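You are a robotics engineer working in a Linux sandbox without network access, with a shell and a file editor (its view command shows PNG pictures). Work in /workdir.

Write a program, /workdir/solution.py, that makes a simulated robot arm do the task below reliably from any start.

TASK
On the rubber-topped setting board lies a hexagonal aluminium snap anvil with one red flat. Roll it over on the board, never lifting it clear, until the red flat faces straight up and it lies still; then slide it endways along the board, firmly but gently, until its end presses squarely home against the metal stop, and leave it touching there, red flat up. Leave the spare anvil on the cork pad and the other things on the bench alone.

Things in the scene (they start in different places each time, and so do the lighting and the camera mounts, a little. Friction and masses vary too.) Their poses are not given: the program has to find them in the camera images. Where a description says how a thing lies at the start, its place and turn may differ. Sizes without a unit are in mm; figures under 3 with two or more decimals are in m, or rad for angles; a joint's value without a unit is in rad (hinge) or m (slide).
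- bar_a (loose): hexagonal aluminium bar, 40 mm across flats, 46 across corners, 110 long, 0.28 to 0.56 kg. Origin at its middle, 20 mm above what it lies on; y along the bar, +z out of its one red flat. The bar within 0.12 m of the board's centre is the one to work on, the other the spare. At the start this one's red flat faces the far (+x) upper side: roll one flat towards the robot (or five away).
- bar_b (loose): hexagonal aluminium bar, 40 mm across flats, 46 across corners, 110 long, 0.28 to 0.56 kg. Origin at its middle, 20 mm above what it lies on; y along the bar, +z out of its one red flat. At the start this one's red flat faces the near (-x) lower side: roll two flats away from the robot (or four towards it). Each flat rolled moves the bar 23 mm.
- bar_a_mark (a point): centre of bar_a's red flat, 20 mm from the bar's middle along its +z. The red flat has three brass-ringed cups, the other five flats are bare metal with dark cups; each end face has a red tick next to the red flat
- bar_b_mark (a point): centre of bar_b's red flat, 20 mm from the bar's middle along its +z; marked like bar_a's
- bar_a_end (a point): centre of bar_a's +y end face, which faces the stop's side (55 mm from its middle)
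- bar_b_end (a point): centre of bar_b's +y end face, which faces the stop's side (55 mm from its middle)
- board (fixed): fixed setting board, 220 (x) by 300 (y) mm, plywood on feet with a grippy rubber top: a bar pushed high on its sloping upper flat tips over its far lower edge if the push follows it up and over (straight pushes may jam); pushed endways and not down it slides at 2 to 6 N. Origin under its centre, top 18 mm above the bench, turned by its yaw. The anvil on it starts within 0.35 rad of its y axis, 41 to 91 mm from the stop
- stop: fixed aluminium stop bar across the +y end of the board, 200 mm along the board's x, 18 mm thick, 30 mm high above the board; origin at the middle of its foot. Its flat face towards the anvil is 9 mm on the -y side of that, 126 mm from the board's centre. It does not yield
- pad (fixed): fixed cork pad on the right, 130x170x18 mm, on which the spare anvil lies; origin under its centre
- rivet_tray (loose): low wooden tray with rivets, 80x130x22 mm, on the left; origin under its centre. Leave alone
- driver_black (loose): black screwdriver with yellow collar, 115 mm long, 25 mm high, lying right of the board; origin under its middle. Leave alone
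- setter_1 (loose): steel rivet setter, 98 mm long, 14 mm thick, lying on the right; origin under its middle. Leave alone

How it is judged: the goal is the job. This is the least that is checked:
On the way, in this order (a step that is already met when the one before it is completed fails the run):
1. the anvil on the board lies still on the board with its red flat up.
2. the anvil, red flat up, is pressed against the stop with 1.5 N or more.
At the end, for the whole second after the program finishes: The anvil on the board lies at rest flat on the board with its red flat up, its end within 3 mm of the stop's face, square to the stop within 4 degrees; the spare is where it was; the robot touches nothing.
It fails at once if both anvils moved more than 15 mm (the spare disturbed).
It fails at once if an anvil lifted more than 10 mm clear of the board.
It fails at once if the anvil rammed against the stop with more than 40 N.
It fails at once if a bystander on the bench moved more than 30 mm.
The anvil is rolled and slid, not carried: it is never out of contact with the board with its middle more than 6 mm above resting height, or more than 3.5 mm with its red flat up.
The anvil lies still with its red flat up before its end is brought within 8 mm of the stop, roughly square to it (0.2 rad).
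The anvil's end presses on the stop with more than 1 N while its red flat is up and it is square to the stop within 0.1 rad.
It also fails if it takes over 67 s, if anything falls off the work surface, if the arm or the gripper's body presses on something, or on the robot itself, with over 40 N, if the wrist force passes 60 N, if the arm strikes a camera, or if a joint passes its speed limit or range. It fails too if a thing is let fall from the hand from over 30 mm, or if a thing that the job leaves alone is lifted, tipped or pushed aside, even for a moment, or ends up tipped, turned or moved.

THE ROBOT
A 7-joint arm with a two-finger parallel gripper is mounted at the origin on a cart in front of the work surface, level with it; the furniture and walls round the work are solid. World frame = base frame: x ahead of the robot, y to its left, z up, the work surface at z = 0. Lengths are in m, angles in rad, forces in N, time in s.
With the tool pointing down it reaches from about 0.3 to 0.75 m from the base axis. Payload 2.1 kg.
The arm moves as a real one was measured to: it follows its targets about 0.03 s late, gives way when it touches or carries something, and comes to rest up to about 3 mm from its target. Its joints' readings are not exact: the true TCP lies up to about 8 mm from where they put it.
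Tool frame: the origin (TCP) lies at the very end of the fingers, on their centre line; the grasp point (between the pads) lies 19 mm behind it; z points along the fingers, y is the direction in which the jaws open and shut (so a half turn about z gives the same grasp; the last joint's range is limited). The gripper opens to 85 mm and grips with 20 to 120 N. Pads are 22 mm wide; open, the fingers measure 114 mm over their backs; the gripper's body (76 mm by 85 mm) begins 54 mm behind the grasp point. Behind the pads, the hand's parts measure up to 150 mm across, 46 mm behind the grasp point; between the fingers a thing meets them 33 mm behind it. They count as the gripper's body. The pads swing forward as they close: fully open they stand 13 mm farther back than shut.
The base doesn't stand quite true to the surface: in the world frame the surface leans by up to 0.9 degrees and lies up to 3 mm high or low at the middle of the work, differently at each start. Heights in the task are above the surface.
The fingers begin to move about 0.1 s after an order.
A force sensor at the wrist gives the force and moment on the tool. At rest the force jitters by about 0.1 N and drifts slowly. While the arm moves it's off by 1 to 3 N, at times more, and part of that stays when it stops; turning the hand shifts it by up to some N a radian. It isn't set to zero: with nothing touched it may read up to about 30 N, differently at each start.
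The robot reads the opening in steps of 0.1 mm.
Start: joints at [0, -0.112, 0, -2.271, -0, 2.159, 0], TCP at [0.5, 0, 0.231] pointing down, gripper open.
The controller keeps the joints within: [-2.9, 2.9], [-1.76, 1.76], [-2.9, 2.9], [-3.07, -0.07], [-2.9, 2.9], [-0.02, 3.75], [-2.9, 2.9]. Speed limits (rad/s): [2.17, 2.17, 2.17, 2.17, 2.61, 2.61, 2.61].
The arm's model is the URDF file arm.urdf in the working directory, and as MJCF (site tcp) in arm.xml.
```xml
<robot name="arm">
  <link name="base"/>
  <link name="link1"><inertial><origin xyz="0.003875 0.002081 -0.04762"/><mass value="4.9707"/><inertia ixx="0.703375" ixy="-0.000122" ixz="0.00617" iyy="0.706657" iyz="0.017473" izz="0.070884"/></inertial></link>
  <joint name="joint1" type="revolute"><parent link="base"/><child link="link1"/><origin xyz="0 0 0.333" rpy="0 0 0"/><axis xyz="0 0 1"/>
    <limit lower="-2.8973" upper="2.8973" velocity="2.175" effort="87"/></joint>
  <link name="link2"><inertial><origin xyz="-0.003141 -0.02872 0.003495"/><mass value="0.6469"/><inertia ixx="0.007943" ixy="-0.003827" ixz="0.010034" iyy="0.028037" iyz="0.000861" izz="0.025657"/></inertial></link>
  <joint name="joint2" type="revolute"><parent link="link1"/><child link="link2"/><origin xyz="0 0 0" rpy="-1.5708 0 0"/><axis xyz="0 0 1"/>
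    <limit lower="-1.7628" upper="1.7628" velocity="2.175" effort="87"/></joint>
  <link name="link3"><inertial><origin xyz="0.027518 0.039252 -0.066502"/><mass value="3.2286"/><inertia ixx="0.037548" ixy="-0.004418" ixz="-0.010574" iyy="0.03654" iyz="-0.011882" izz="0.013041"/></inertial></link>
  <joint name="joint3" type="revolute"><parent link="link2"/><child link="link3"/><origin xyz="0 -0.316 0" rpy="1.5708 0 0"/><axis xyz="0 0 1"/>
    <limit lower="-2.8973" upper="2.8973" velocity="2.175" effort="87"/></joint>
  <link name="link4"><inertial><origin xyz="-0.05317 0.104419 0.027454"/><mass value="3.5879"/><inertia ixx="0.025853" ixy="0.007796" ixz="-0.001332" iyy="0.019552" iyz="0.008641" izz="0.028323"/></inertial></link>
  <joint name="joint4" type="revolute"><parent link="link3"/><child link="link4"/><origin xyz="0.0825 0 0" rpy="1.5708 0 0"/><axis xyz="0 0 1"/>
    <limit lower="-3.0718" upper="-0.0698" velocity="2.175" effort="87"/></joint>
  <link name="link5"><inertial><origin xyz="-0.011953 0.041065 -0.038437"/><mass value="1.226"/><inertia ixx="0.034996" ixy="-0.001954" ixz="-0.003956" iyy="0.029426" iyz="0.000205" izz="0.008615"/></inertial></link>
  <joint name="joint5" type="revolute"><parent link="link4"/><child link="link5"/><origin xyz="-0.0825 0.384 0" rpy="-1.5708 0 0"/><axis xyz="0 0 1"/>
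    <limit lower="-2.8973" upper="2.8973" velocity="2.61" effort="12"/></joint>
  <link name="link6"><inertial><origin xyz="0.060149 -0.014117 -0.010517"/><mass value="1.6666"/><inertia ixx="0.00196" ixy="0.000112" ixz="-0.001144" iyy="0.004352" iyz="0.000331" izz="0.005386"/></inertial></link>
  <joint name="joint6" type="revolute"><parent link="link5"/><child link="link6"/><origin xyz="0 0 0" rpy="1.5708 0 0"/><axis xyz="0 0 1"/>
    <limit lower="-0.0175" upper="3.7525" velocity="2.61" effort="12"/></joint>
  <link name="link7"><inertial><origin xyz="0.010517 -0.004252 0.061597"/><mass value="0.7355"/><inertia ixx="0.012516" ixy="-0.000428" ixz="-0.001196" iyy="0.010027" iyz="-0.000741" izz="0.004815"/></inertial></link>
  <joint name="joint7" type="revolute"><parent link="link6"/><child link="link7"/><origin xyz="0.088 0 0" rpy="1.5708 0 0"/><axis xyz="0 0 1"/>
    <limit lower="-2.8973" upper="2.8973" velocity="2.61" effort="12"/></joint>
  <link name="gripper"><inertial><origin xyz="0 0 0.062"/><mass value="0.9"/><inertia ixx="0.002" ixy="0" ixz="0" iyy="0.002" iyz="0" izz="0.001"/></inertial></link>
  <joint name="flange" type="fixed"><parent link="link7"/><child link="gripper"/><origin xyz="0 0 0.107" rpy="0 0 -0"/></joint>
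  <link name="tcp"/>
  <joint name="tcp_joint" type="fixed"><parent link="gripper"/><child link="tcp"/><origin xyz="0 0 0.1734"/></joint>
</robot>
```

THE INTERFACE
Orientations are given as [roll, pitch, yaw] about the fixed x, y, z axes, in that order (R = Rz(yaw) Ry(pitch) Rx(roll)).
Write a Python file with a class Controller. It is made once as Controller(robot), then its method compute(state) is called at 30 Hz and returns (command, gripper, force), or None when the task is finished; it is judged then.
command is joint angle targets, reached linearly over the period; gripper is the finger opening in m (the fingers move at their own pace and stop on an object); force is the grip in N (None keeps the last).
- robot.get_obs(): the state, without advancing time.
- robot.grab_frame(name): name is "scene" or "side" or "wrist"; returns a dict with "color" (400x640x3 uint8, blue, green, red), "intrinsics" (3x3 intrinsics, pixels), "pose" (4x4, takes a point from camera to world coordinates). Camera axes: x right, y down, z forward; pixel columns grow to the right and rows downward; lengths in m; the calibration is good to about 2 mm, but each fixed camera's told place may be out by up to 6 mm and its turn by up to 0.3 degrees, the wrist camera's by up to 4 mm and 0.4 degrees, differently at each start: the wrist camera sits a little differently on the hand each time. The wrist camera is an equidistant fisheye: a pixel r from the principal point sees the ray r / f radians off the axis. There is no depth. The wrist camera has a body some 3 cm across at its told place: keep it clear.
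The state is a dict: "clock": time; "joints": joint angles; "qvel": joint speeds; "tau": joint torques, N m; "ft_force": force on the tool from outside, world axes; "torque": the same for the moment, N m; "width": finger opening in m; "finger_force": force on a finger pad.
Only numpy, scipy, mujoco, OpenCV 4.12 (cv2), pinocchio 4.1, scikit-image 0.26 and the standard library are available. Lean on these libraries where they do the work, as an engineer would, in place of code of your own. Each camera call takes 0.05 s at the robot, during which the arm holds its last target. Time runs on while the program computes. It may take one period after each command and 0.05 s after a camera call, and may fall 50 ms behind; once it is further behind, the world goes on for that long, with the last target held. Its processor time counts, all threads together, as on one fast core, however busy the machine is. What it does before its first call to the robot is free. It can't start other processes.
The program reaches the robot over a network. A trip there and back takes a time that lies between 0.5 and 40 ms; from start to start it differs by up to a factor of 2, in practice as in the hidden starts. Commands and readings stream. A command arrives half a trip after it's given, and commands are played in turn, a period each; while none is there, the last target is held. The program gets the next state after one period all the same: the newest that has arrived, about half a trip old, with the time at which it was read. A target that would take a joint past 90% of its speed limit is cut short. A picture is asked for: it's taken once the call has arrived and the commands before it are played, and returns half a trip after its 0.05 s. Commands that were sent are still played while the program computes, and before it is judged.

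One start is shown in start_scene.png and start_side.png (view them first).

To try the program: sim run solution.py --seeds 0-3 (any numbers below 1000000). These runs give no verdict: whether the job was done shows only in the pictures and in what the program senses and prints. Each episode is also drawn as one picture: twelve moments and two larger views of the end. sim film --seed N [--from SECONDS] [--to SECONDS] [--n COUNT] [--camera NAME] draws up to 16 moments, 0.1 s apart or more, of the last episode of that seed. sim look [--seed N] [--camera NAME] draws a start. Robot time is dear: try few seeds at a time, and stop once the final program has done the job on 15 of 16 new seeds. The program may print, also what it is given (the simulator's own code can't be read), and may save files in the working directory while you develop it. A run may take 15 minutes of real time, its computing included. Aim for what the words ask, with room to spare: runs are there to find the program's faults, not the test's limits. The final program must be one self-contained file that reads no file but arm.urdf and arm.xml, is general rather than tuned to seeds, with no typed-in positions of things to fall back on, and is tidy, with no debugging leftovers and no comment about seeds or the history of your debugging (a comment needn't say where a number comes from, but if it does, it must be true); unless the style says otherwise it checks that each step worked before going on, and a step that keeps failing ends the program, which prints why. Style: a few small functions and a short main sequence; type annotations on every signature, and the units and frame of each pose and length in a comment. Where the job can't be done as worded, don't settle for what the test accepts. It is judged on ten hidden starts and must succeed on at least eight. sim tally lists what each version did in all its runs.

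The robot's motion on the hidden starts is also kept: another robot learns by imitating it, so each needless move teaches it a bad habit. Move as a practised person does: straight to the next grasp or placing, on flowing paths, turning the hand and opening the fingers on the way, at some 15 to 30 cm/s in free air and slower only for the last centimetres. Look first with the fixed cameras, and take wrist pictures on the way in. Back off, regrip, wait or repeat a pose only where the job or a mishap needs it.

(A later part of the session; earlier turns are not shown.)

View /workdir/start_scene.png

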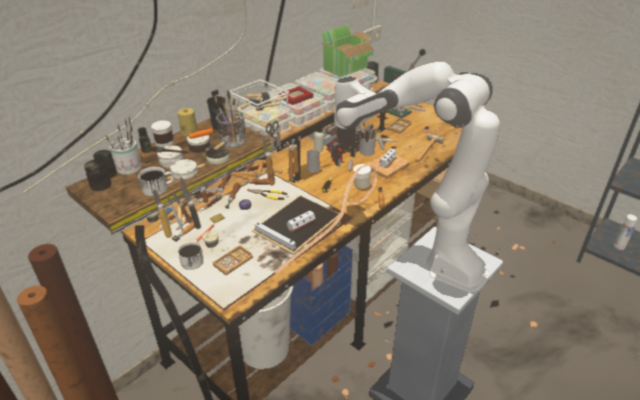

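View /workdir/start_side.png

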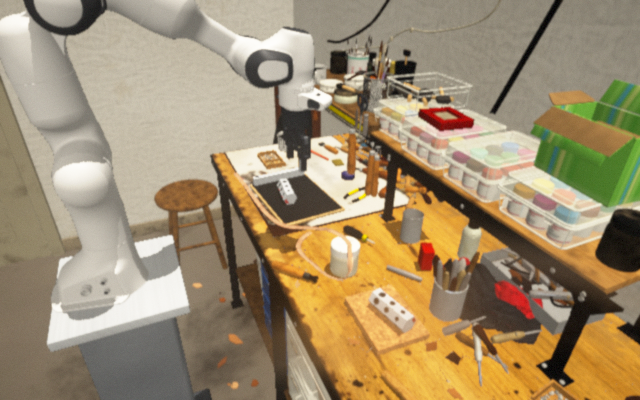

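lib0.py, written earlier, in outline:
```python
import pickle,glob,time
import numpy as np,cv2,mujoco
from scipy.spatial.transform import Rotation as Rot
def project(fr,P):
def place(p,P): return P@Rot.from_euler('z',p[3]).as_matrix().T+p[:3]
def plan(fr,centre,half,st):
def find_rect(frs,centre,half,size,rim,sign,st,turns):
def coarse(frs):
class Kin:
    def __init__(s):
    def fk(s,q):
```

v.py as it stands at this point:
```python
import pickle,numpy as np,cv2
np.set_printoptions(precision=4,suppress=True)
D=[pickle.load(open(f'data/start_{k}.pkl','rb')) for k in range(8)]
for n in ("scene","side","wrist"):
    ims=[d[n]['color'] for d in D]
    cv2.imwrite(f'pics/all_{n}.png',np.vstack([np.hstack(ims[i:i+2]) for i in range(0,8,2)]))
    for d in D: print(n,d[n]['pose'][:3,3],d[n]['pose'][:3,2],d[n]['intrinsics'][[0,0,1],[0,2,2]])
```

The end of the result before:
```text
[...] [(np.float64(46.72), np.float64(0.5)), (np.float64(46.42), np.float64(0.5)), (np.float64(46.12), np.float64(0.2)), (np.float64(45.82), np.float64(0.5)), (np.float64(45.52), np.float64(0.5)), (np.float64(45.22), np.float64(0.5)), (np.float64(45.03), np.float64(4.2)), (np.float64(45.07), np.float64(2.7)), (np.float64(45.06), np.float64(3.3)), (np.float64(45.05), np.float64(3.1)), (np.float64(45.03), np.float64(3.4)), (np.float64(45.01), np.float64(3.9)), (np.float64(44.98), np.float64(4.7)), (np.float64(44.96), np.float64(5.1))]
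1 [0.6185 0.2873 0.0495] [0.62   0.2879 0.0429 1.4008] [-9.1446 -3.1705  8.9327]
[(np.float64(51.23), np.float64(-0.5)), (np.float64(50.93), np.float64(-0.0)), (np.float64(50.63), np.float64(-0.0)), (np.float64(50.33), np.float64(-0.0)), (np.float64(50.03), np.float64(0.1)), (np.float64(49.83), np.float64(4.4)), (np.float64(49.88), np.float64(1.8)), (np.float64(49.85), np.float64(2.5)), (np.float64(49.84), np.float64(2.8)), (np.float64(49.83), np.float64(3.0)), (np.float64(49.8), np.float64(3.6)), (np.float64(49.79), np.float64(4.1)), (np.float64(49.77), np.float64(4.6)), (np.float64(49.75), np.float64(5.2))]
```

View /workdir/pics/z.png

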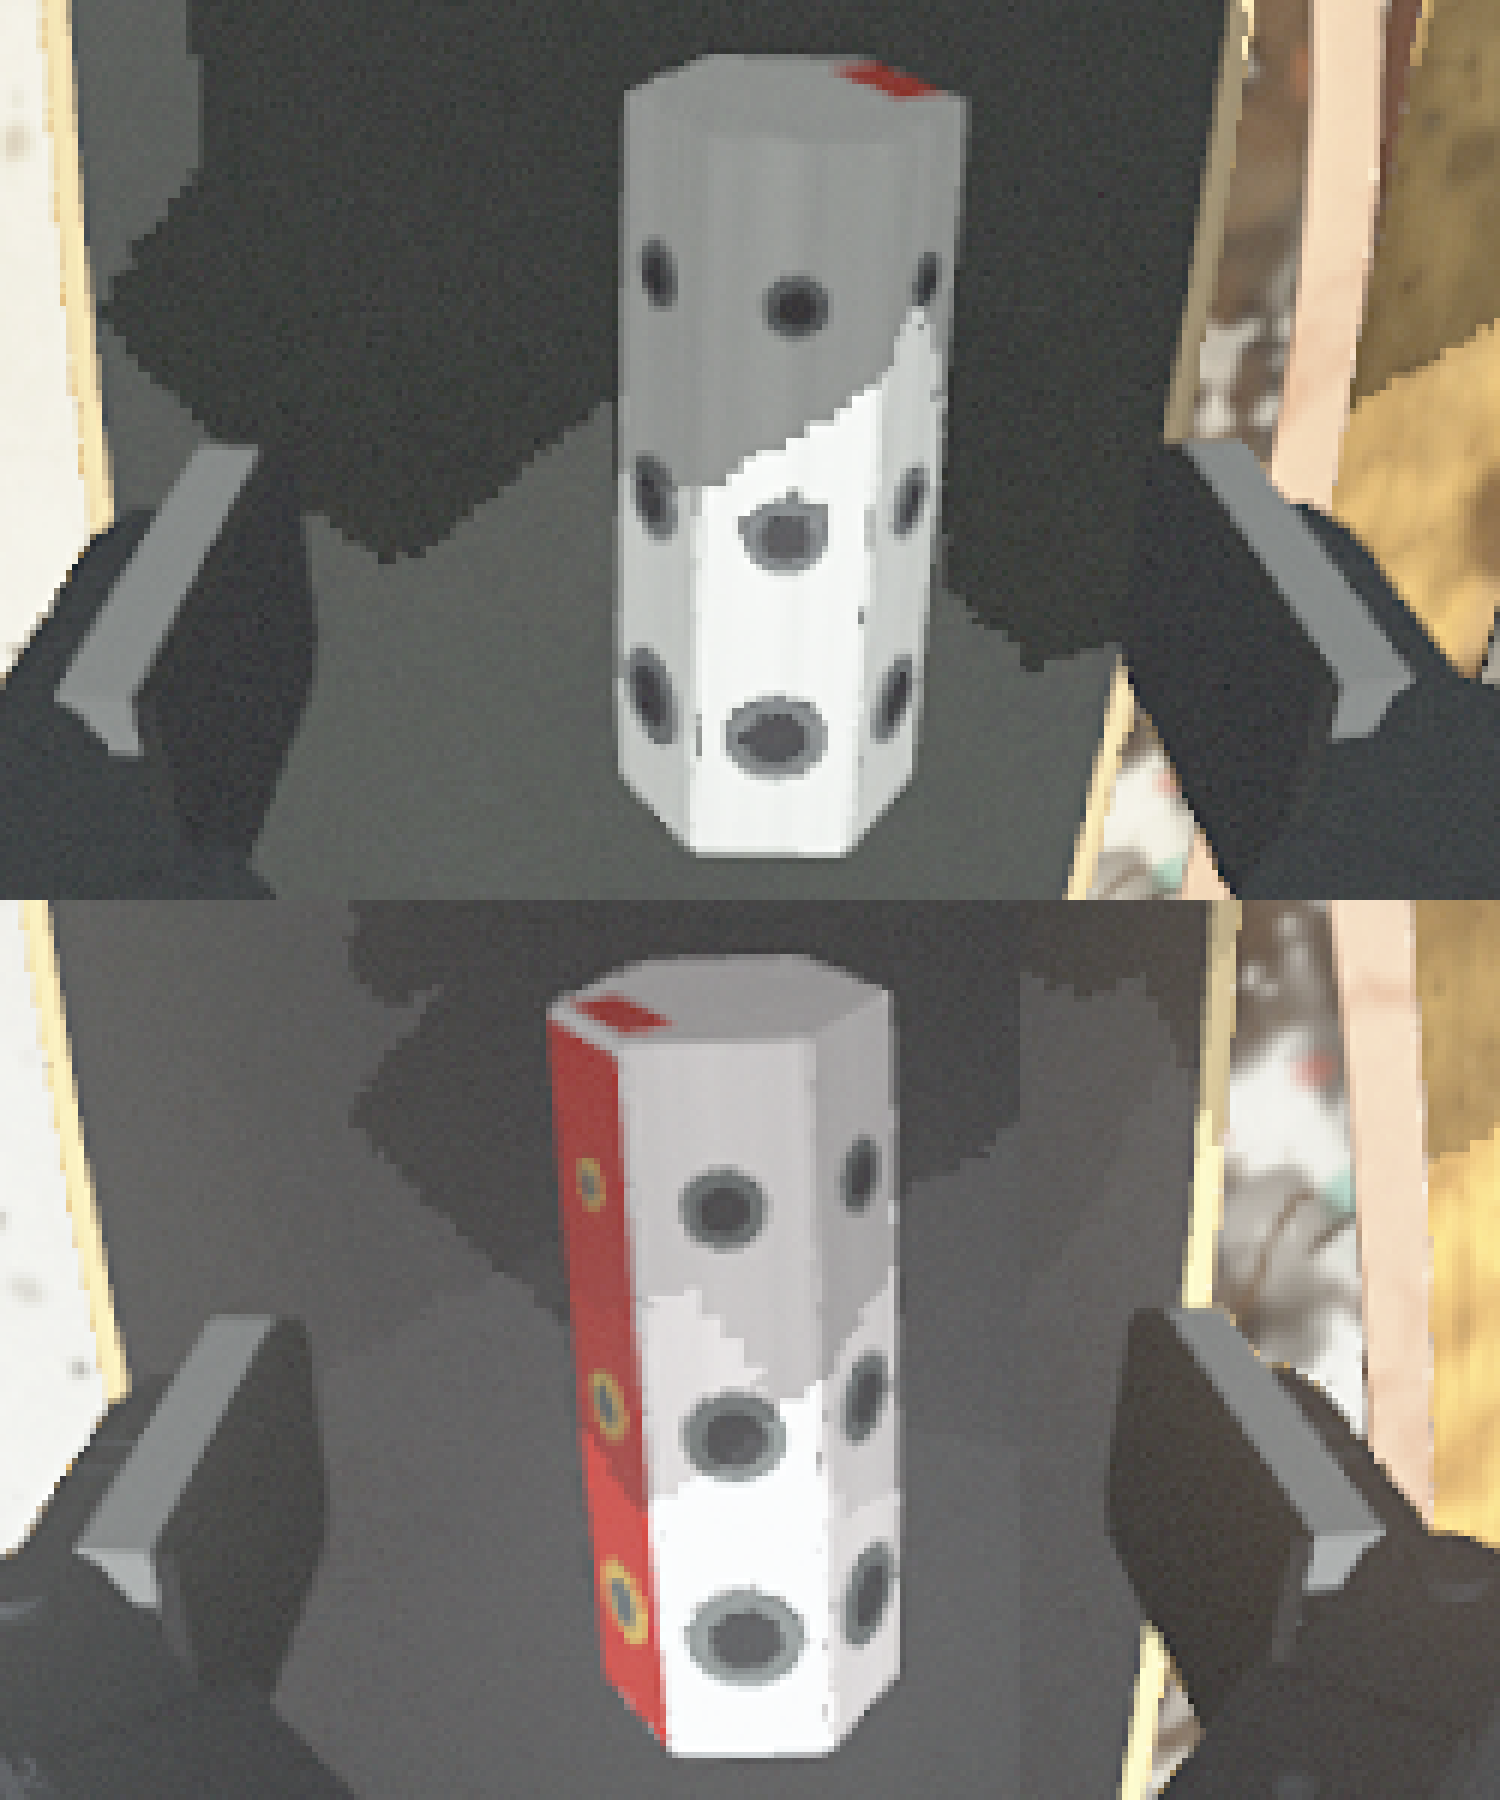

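```bash
cd /workdir; cat > lib1.py <<'E'
from lib0 import *
from scipy.optimize import least_squares
from scipy.ndimage import map_coordinates
def place6(p,P): return P@Rot.from_euler('xyz',p[3:]).as_matrix().T+p[:3]
def mat(p):
    T=np.eye(4);T[:3,:3]=Rot.from_euler('xyz',p[3:]).as_matrix();T[:3,3]=p[:3];return T
def vec(T): return np.r_[T[:3,3],Rot.from_matrix(T[:3,:3]).as_euler('xyz')]
def sample(im,uv):
    return cv2.remap(im,uv.reshape(len(uv),-1,2).astype(np.float32),None,cv2.INTER_LINEAR,borderMode=cv2.BORDER_REPLICATE).reshape(uv.shape[:-1])
def points(fr,pose,loops,n=14):
    u=np.linspace(.1,.9,n)[:,None,None]
    P=[];N=[]
    for L in loops:
        d=np.roll(L,-1,0)-L
        p=(L+u*d).reshape(-1,3);q=(L+(u+.01)*d).reshape(-1,3)
        t=project(fr,place6(pose,q))-project(fr,place6(pose,p))
        s=np.sign(cv2.contourArea(project(fr,place6(pose,L)).astype(np.float32),True))
        P.append(p);N.append(s*t[:,::-1]*[1,-1]/np.linalg.norm(t,axis=1)[:,None])
    return np.vstack(P),np.vstack(N)
def fit(fr,loops,pose,free,sign,search,reaches=(8,4,2.5),extra=None):
    V=fr['color'].max(2).astype(np.float32);L=np.log(V+15)
    P,N=points(fr,pose,loops);N=N*sign   # towards the dark side
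    uv=project(fr,place6(pose,P))
    sh=np.mgrid[-search:search+1:2,-search:search+1:2].reshape(2,-1).T
    c=sample(L,uv+sh[:,None]-2.5*N)-sample(L,uv+sh[:,None]+2.5*N)
    uv=uv+sh[np.clip(c,-.5,.5).sum(1).argmax()]
    for reach in reaches:
        s=np.arange(-reach,reach+.01,.25)
        line=uv[:,None]+s[:,None]*N[:,None]
        g=(sample(L,line-N[:,None])-sample(L,line+N[:,None]))
        k=(np.minimum(g,1.)*np.exp(-.5*(s/reach)**2)).argmax(1);i=np.arange(len(k))
        ok=g[i,k]>.15
        ss=np.arange(-1.5,1.51,.25)
        line=line[i,k][:,None]+ss[:,None]*N[:,None]
        w=np.maximum(sample(V,line-.5*N[:,None])-sample(V,line+.5*N[:,None]),1e-3)**2
        E=(line*w[...,None]).sum(1)/w.sum(1)[:,None]
        def moved(x):
            d=np.zeros(6);d[free]=x;return vec(mat(pose)@mat(d))
        res=lambda x:((project(fr,place6(moved(x),P))-E)*N).sum(1)[ok]
        r=least_squares(res,np.zeros(len(free)),loss='cauchy',f_scale=reach/5,x_scale='jac',max_nfev=8)
        pose=moved(r.x);uv=project(fr,place6(pose,P))
    e=((uv-E)*N).sum(1)
    return pose,dict(uv=uv,E=E,ok=ok,e=e,good=ok&(abs(e)<1),P=P,N=N)
S=.02/np.cos(np.pi/6)
ang=np.pi/6+np.arange(6)*np.pi/3
BAR=np.array([[S*np.sin(a),y,S*np.cos(a)] for y in(-.055,.055) for a in ang])
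def hull(fr,pose):
    c=(place6(pose,BAR)-fr['pose'][:3,3])@fr['pose'][:3,:3]
    return [BAR[cv2.convexHull((c[:,:2]/c[:,2:]).astype(np.float32),returnPoints=False).ravel()]]
def rubber(hx=.106,y0=-.146): return [np.array([[-hx,y0,0],[hx,y0,0],[hx,.126,0],[-hx,.126,0]])]
def strips(w,a=.0015,b=.0066,z0=-.013,z1=-.0505,x=-.011): return [np.array([[x,s*(w/2+a),z0],[x,s*(w/2+b),z0],[x,s*(w/2+b),z1],[x,s*(w/2+a),z1]]) for s in(-1,1)]
def draw(im,info,z=3):
    for uv,E,ok,g in zip(info['uv'],info['E'],info['ok'],info['good']):
        cv2.circle(im,tuple(np.int32((uv+.5)*z)),1,(0,255,0) if g else (0,0,255),-1)
def v6(p): return np.r_[p[:3],0,0,p[3]]
E
cat > t3.py <<'E'
from lib1 import *
K=Kin();ims=[]
for k in(0,1):
    log,frs=pickle.load(open(f'data/probe_{k}.pkl','rb'))
    _,b,_,a=coarse(frs[:2]);b=v6(b);a=v6(a);print(b,a)
    for j,f in enumerate(frs[2:]):
        t=time.process_time()
        T=K.fk(f['st']['joints']);h0=vec(T)
        h,ih=fit(f,strips(f['st']['width']),h0,[0,1,2],1,14)
        bb,ib=fit(f,rubber(),b,[0,1,2,3,4,5],-1,24,(12,8,4,2.5))
        aa,ia=fit(f,hull(f,a),a,[0,1,2,5],1,30)
        aa,ia=fit(f,hull(f,aa),aa,[0,1,2,5],1,2,(3,2.5))
        off=h[:3]-h0[:3]
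        f1=lambda i:f"{i['good'].mean():.2f} {i['e'][i['good']].std():.2f}"
        print(j,'hand',np.round(T[:3,:3].T@off*1e3,1),f1(ih),'board',bb-np.r_[off,0,0,0],f1(ib),'bar',(aa-np.r_[off,0,0,0])[[0,1,2,5]],f1(ia),'rel',vec(np.linalg.inv(mat(bb))@mat(aa))[:3],round(time.process_time()-t,2))
        im=cv2.resize(f['color'],None,fx=2,fy=2)
        for i in(ih,ib,ia):draw(im,i,2)
        if j in(0,2,3,4):ims.append(im[:,280:1000] if j else im[:,340:1280][:,-720:])
cv2.imwrite('pics/z.png',np.vstack([np.hstack(ims[1:4]),np.hstack(ims[5:])]))
E
python t3.py
```

View /workdir/pics/z.png

```text
[0.57  0.185 0.018 0.    0.    0.   ] [0.57  0.201 0.038 0.    0.    0.06 ]
0 hand [-0.1  1.5 -5.9] 0.61 0.21 board [ 0.5414  0.1931  0.0128 -0.0201  0.0008 -0.0035] 0.23 0.31 bar [0.5773 0.1922 0.0342 0.0169] 0.99 0.21 rel [ 0.0359 -0.0013  0.0214] 0.52
1 hand [-0.1  1.4 -5.5] 0.64 0.22 board [ 0.5736  0.1562  0.0168  0.0061 -0.0248 -0.0079] 0.14 0.30 bar [0.5743 0.1933 0.0347 0.0186] 1.00 0.27 rel [0.0009 0.0372 0.0176] 0.4
2 hand [-0.1  1.5 -0.5] 0.50 0.25 board [ 0.5828  0.1727  0.0249 -0.0919  0.1676 -0.038 ] 0.48 0.18 bar [0.5742 0.1933 0.0396 0.0185] 1.00 0.26 rel [-0.0117  0.019   0.0147] 0.38
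3 hand [-0.1  1.5 -5.7] 0.78 0.22 board [ 0.5682  0.1619  0.0128  0.0039  0.0067 -0.0036] 0.04 0.24 bar [0.5734 0.1929 0.034  0.0202] 1.00 0.28 rel [0.005  0.0311 0.0211] 0.24
4 hand [-0.1  1.5 -0.7] 0.46 0.15 board [ 0.5686  0.1765  0.0173 -0.0004 -0.0002 -0.002 ] 0.14 0.55 bar [0.5685 0.201  0.0373 0.06  ] 0.00 nan rel [-0.0001  0.0246  0.02  ] 0.42
5 hand [ 0.   0.9 -5. ] 0.39 0.63 board [0.5742 0.1757 0.0192 0.0226 0.0341 0.0652] 0.16 0.39 bar [0.5727 0.192  0.0341 0.0293] 0.88 0.31 rel [-0.0009  0.0167  0.0145] 0.31
[ 0.57   0.265  0.018  0.     0.    -0.15 ] [ 0.5746  0.2957  0.038   0.      0.     -0.17  ]
0 hand [-0.5  1.5 -1.1] 0.62 0.21 board [ 0.5837  0.2826  0.014   0.0347 -0.0111 -0.1266] 0.77 0.23 bar [ 0.5903  0.3251  0.0076 -0.445 ] 0.39 0.29 rel [ 0.0012  0.0428 -0.008 ] 0.39
1 hand [-0.6  1.5 -1.1] 0.69 0.24 board [ 0.5696  0.2667  0.0245  0.0836 -0.0161 -0.1635] 0.18 0.19 bar [ 0.5839  0.2863  0.039  -0.1362] 1.00 0.20 rel [0.0112 0.0229 0.0125] 0.19
2 hand [-0.5  1.5 -1.2] 0.69 0.25 board [ 0.568   0.2658  0.0174  0.0708 -0.0146 -0.1806] 0.14 0.36 bar [ 0.5838  0.2863  0.039  -0.1365] 1.00 0.21 rel [0.0122 0.0245 0.0197] 0.19
3 hand [-0.5  1.5 -1. ] 0.80 0.28 board [ 0.5751  0.2828  0.0201 -0.011  -0.0059 -0.1299] 0.57 0.39 bar [ 0.5747  0.293   0.0414 -0.1376] 0.27 0.30 rel [-0.0016  0.0098  0.0214] 0.21
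4 hand [-0.5  1.5 -0.9] 0.62 0.22 board [ 0.5678  0.2605  0.0167  0.02    0.002  -0.1845] 0.09 0.38 bar [ 0.5821  0.2849  0.0383 -0.1361] 0.96 0.22 rel [0.0096 0.027  0.021 ] 0.2
5 hand [-0.6  1.5 -1.2] 0.65 0.21 board [ 0.5765  0.2586  0.0171  0.0355 -0.0024 -0.1483] 0.27 0.16 bar [ 0.5818  0.2847  0.0378 -0.1375] 0.89 0.23 rel [0.0014 0.0273 0.0198] 0.22
numpy/_core/_methods.py:222: RuntimeWarning: Degrees of freedom <= 0 for slice
  ret = _var(a, axis=axis, dtype=dtype, out=out, ddof=ddof,
numpy/_core/_methods.py:180: RuntimeWarning: invalid value encountered in divide
  arrmean = um.true_divide(arrmean, div, out=arrmean,
numpy/_core/_methods.py:214: RuntimeWarning: invalid value encountered in scalar divide
  ret = ret.dtype.type(ret / rcount)
```

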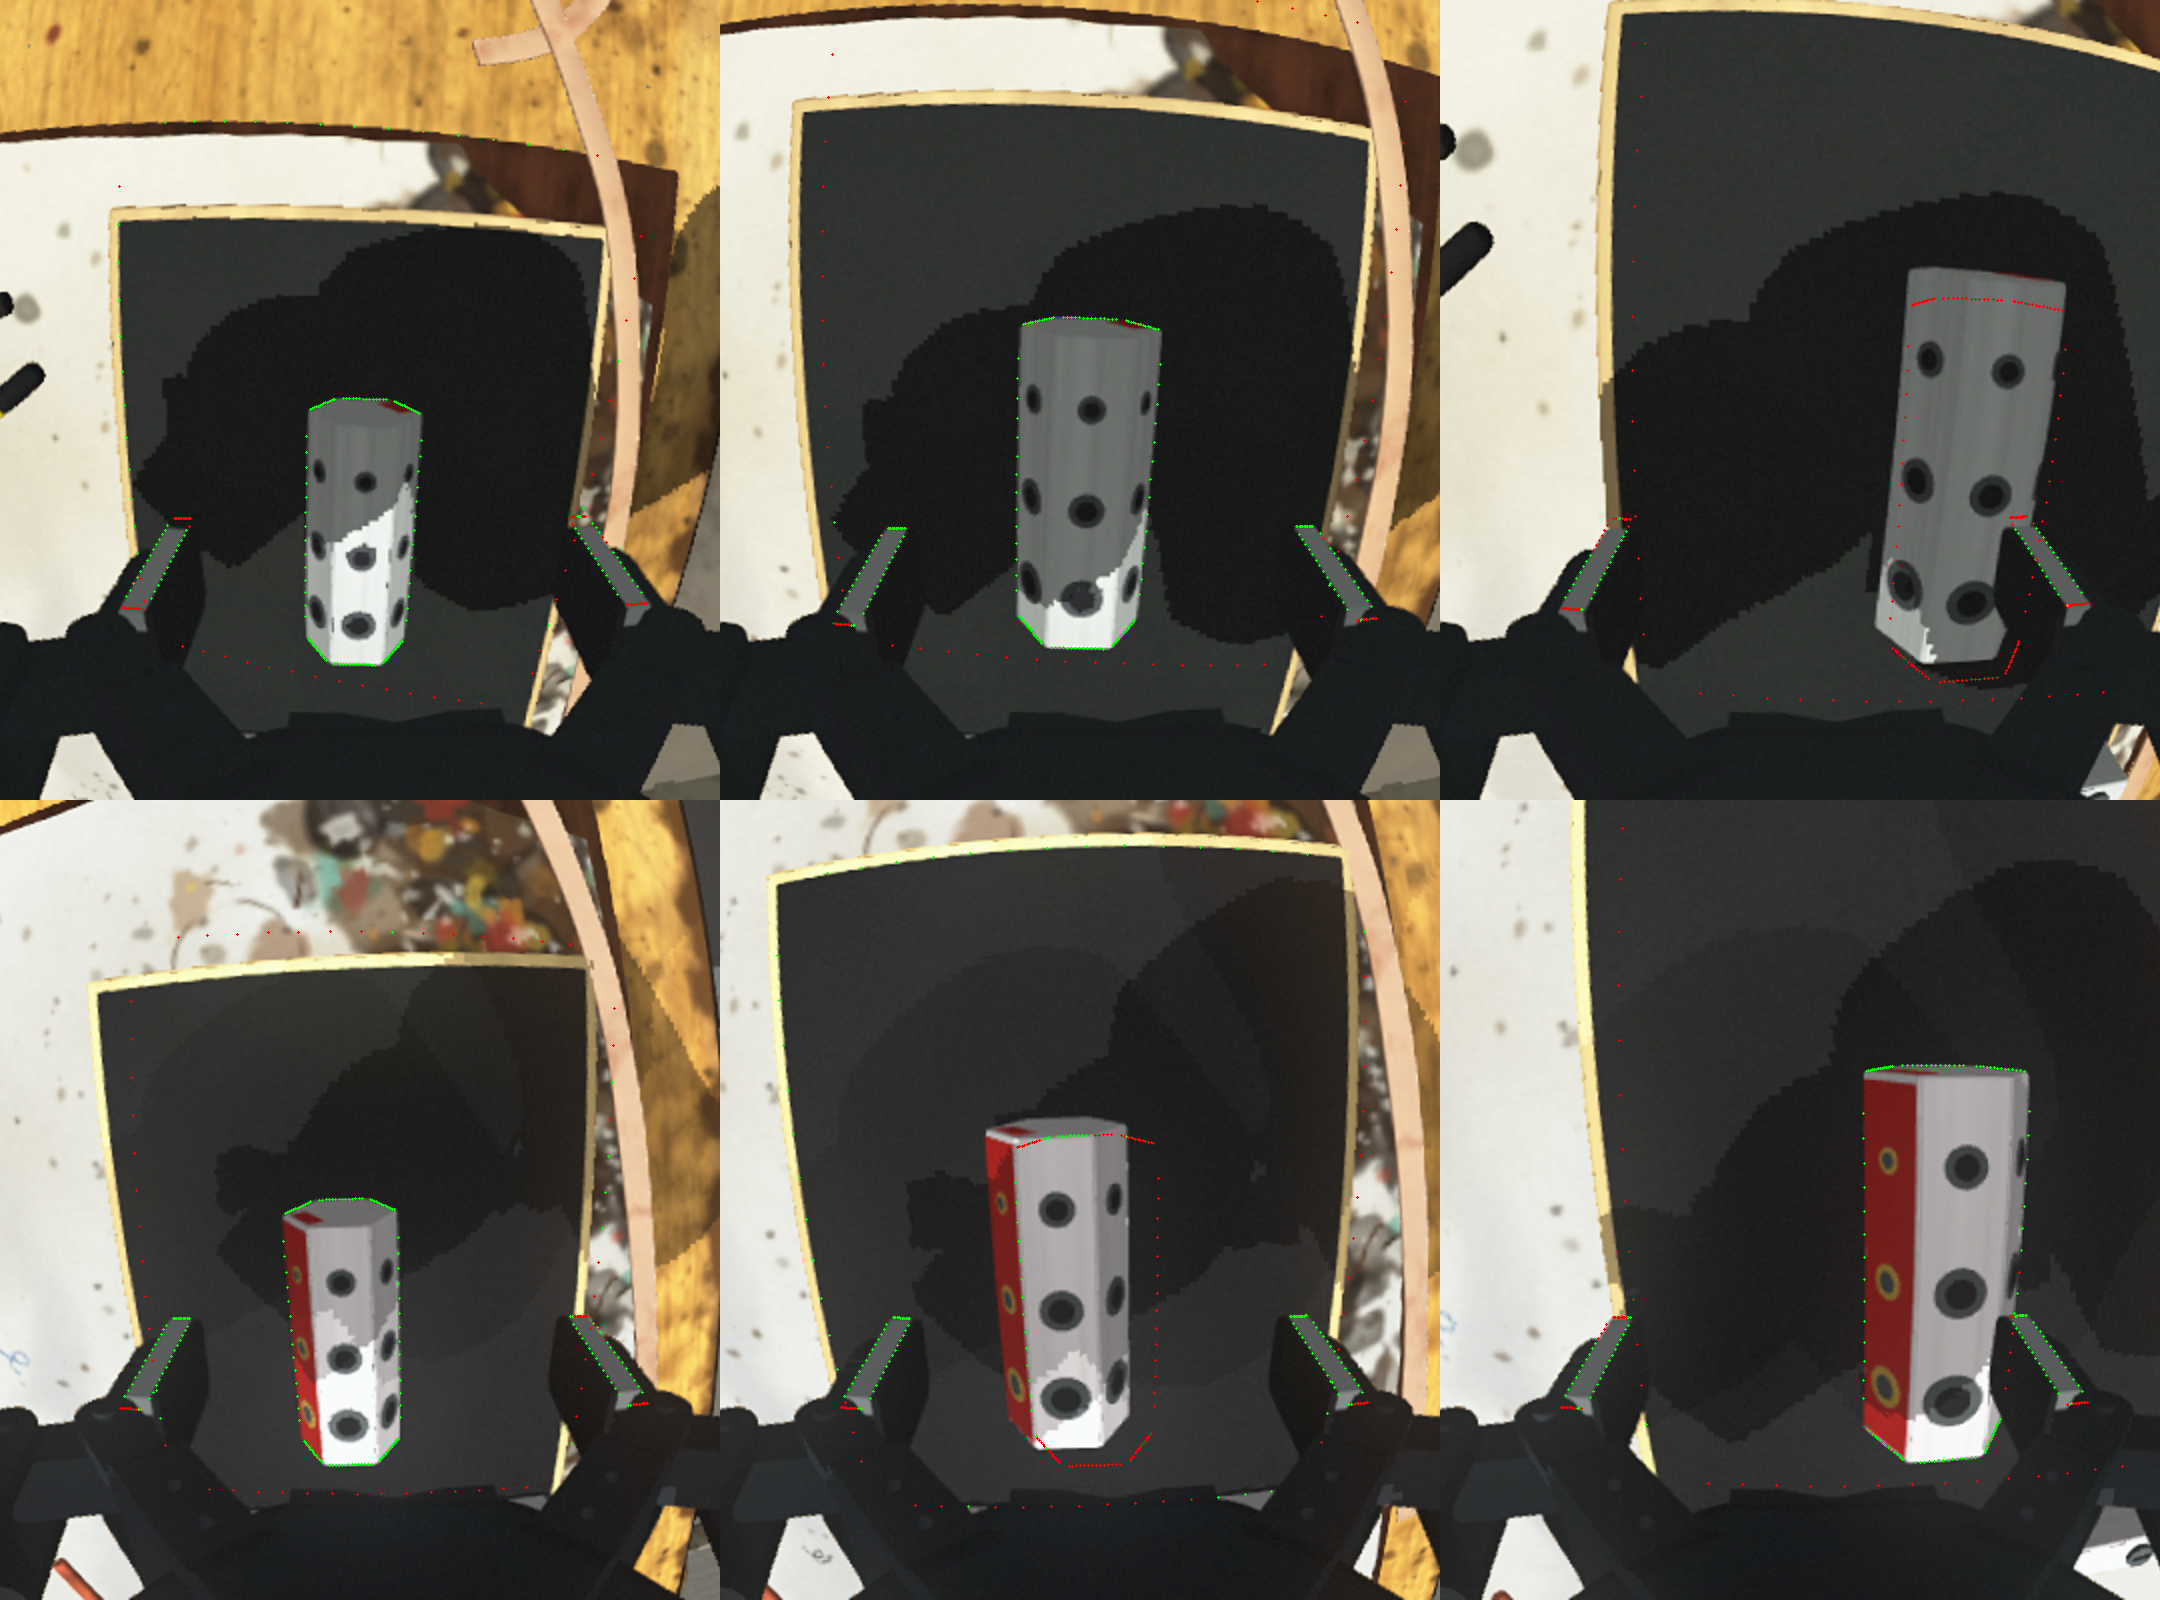

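```bash
cd /workdir; cat >> lib1.py <<'E'
def fit(fr,loops,pose,free,sign,search,reaches=(8,4,2.5)):
    V=fr['color'].max(2).astype(np.float32);L=np.log(V+15)
    P,N=points(fr,pose,loops);N=N*sign   # towards the dark side
    uv=project(fr,place6(pose,P))
    sh=np.mgrid[-search:search+1:2,-search:search+1:2].reshape(2,-1).T
    C=lambda uv,w:sample(L,uv-w*N[:,None])-sample(L,uv+w*N[:,None])
    shift=sh[np.clip(C(uv[:,None]+sh,2.5),-.5,.5).sum(0).argmax()]
    for reach in reaches:
        s=np.arange(-reach,reach+.01,.25)
        line=(uv+shift)[:,None]+s[:,None]*N[:,None]
        g=C(line,1)
        k=(np.minimum(g,1.)*np.exp(-.5*(s/reach)**2)).argmax(1);i=np.arange(len(k))
        ok=g[i,k]>.15
        ss=np.arange(-1.5,1.51,.25)
        line=line[i,k][:,None]+ss[:,None]*N[:,None]
        w=np.maximum(sample(V,line-.5*N[:,None])-sample(V,line+.5*N[:,None]),1e-3)**2
        E=(line*w[...,None]).sum(1)/w.sum(1)[:,None]
        J=np.array([((project(fr,place6(pose,place6(d,P)))-uv)*N).sum(1) for d in 1e-4*np.eye(6)[free]]).T/1e-4
        r=((E-uv)*N).sum(1)
        x0=np.linalg.lstsq(J,N@shift,rcond=None)[0]
        x=least_squares(lambda x:J[ok]@x-r[ok],x0,lambda x:J[ok],loss='cauchy',f_scale=reach/5,x_scale='jac',ftol=1e-3).x
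        pose=vec(mat(pose)@mat(x@np.eye(6)[free]));uv=project(fr,place6(pose,P));shift=np.zeros(2)
    e=((uv-E)*N).sum(1)
    return pose,dict(uv=uv,E=E,ok=ok,e=e,good=ok&(abs(e)<1),P=P,N=N)
E
sed -i 's/b=v6(b);/b=v6(b)+[0,.01,0,0,0,0];/' t3.py
cat >> t3.py <<'E'
for k in range(8):
    d=pickle.load(open(f'data/start_{k}.pkl','rb'));f=d['wrist'];f['fish']=True
    T=K.fk(d['st']['joints']);h0=vec(T)
    h,ih=fit(f,strips(.085),h0,[0,1,2],1,14);print(k,np.round(T[:3,:3].T@(h[:3]-h0[:3])*1e3,1),ih['good'].reshape(2,-1,4).sum(1).ravel(),np.round([[np.median(ih['e'].reshape(2,-1,4)[a,:,b]) for b in range(4)] for a in (0,1)],1).ravel())
E
python t3.py
```

View /workdir/pics/z.png

```text
[0.57  0.195 0.018 0.    0.    0.   ] [0.57  0.201 0.038 0.    0.    0.06 ]
0 hand [-0.1  1.5 -5.9] 0.61 0.22 board [ 0.581   0.2082  0.0123  0.0263 -0.021   0.0248] 0.89 0.29 bar [0.5773 0.1922 0.0342 0.0169] 0.99 0.21 rel [-0.0036 -0.0153  0.0224] 0.1
1 hand [-0.2  1.4 -5.6] 0.65 0.24 board [ 0.5734  0.2093  0.011   0.0132 -0.1081  0.017 ] 0.64 0.26 bar [0.5742 0.1933 0.0346 0.0186] 1.00 0.28 rel [ 0.0031 -0.0157  0.0236] 0.34
2 hand [-0.1  1.5 -5.6] 0.65 0.21 board [ 0.5734  0.2093  0.011   0.0132 -0.1081  0.0169] 0.62 0.27 bar [0.5742 0.1933 0.0346 0.0187] 1.00 0.27 rel [ 0.003  -0.0157  0.0236] 0.2
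3 hand [-0.1  1.5 -5.7] 0.78 0.22 board [ 0.5754  0.2084  0.0099  0.0148 -0.0374  0.0178] 0.64 0.10 bar [0.5734 0.1929 0.034  0.0202] 1.00 0.28 rel [-0.0014 -0.0151  0.0244] 0.08
4 hand [-0.1  1.5 -5.5] 0.58 0.24 board [ 0.5741  0.2078  0.01    0.0141 -0.0335  0.0182] 0.64 0.12 bar [0.5723 0.1923 0.0337 0.0213] 0.88 0.29 rel [-0.0013 -0.0151  0.024 ] 0.18
5 hand [-0.2  1.5 -5.7] 0.72 0.24 board [ 0.5736  0.2075  0.01    0.0122 -0.0337  0.0179] 0.50 0.13 bar [0.5718 0.1921 0.0334 0.0207] 0.88 0.30 rel [-0.0013 -0.0151  0.0237] 0.22
[ 0.57   0.275  0.018  0.     0.    -0.15 ] [ 0.5746  0.2957  0.038   0.      0.     -0.17  ]
0 hand [-0.5  1.5 -1.1] 0.62 0.20 board [ 0.5848  0.2912  0.014   0.2268 -0.0066 -0.1216] 0.73 0.17 bar [ 0.587   0.2859  0.0391 -0.1348] 1.00 0.18 rel [0.0029 0.0007 0.0255] 0.17
1 hand [-0.6  1.5 -1.1] 0.69 0.24 board [ 0.5814  0.2806  0.0145  0.0122  0.0457 -0.1312] 0.62 0.23 bar [ 0.5839  0.2863  0.039  -0.1362] 1.00 0.20 rel [0.0006 0.0063 0.0245] 0.09
2 hand [-0.5  1.5 -1.2] 0.69 0.24 board [ 0.5812  0.2806  0.0146  0.0135  0.0423 -0.1312] 0.61 0.17 bar [ 0.5839  0.2863  0.039  -0.1365] 1.00 0.21 rel [0.0008 0.0064 0.0244] 0.17
3 hand [-0.5  1.5 -1. ] 0.79 0.26 board [ 0.578   0.2798  0.0142  0.0113 -0.0076 -0.1274] 0.62 0.14 bar [ 0.5832  0.2857  0.0386 -0.1355] 1.00 0.20 rel [0.0046 0.0068 0.0243] 0.08
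4 hand [-0.5  1.5 -0.9] 0.62 0.22 board [ 0.5771  0.3854  0.047  -0.4203 -0.3516  0.3199] 0.04 0.13 bar [ 0.5821  0.285   0.0383 -0.1362] 0.96 0.22 rel [-0.0282 -0.0889 -0.0386] 0.19
5 hand [-0.6  1.5 -1.2] 0.66 0.22 board [ 0.4116  0.5349 -0.0889 -0.1504 -0.8992  0.0554] 0.25 0.46 bar [ 0.5818  0.2847  0.0378 -0.1374] 0.89 0.23 rel [ 0.1963 -0.2499 -0.0816] 0.19
0 [ 2.   0.3 -5.6] [14 14  2 14  0 10  2 14] [ 0.1  0.   1.3  0.  -2.1  0.   2.   0.1]
1 [ 1.4  4.3 -2.7] [ 0 14  5 14  0 10  6 14] [ 2.8  0.1 -0.5  0.1  1.3  0.  -0.6  0.1]
2 [ 2.9  1.3 -4.9] [14 14  3 14  0 10  1 14] [ 0.2  0.   1.7  0.1  0.9 -0.1  1.  -0. ]
3 [-0.4  1.5 -6.4] [10 14  2 14  0 11  3 14] [ 0.2 -0.  -0.5 -0.  -0.2 -0.   0.8  0.1]
4 [-0.8  1.5 -1.8] [14 14  2 14  0 10  3 14] [ 0.1  0.1  1.   0.1 -1.9  0.2  1.1  0.1]
5 [-2.7  0.8 -3.2] [13 14  2 14  0 11  1 14] [ 0.1  0.1  1.8  0.1 -2.7 -0.1 -0.4 -0. ]
6 [-0.1  0.4 -7.5] [14 13  2 14  0 11  2 14] [ 0.2 -0.   1.9 -0.  -1.7 -0.1  0.2  0. ]
7 [-0.1  2.7 -5.6] [13 14  2 14  0 10  3 14] [ 0.2 -0.   1.3 -0.  -3.  -0.   1.7  0. ]
```

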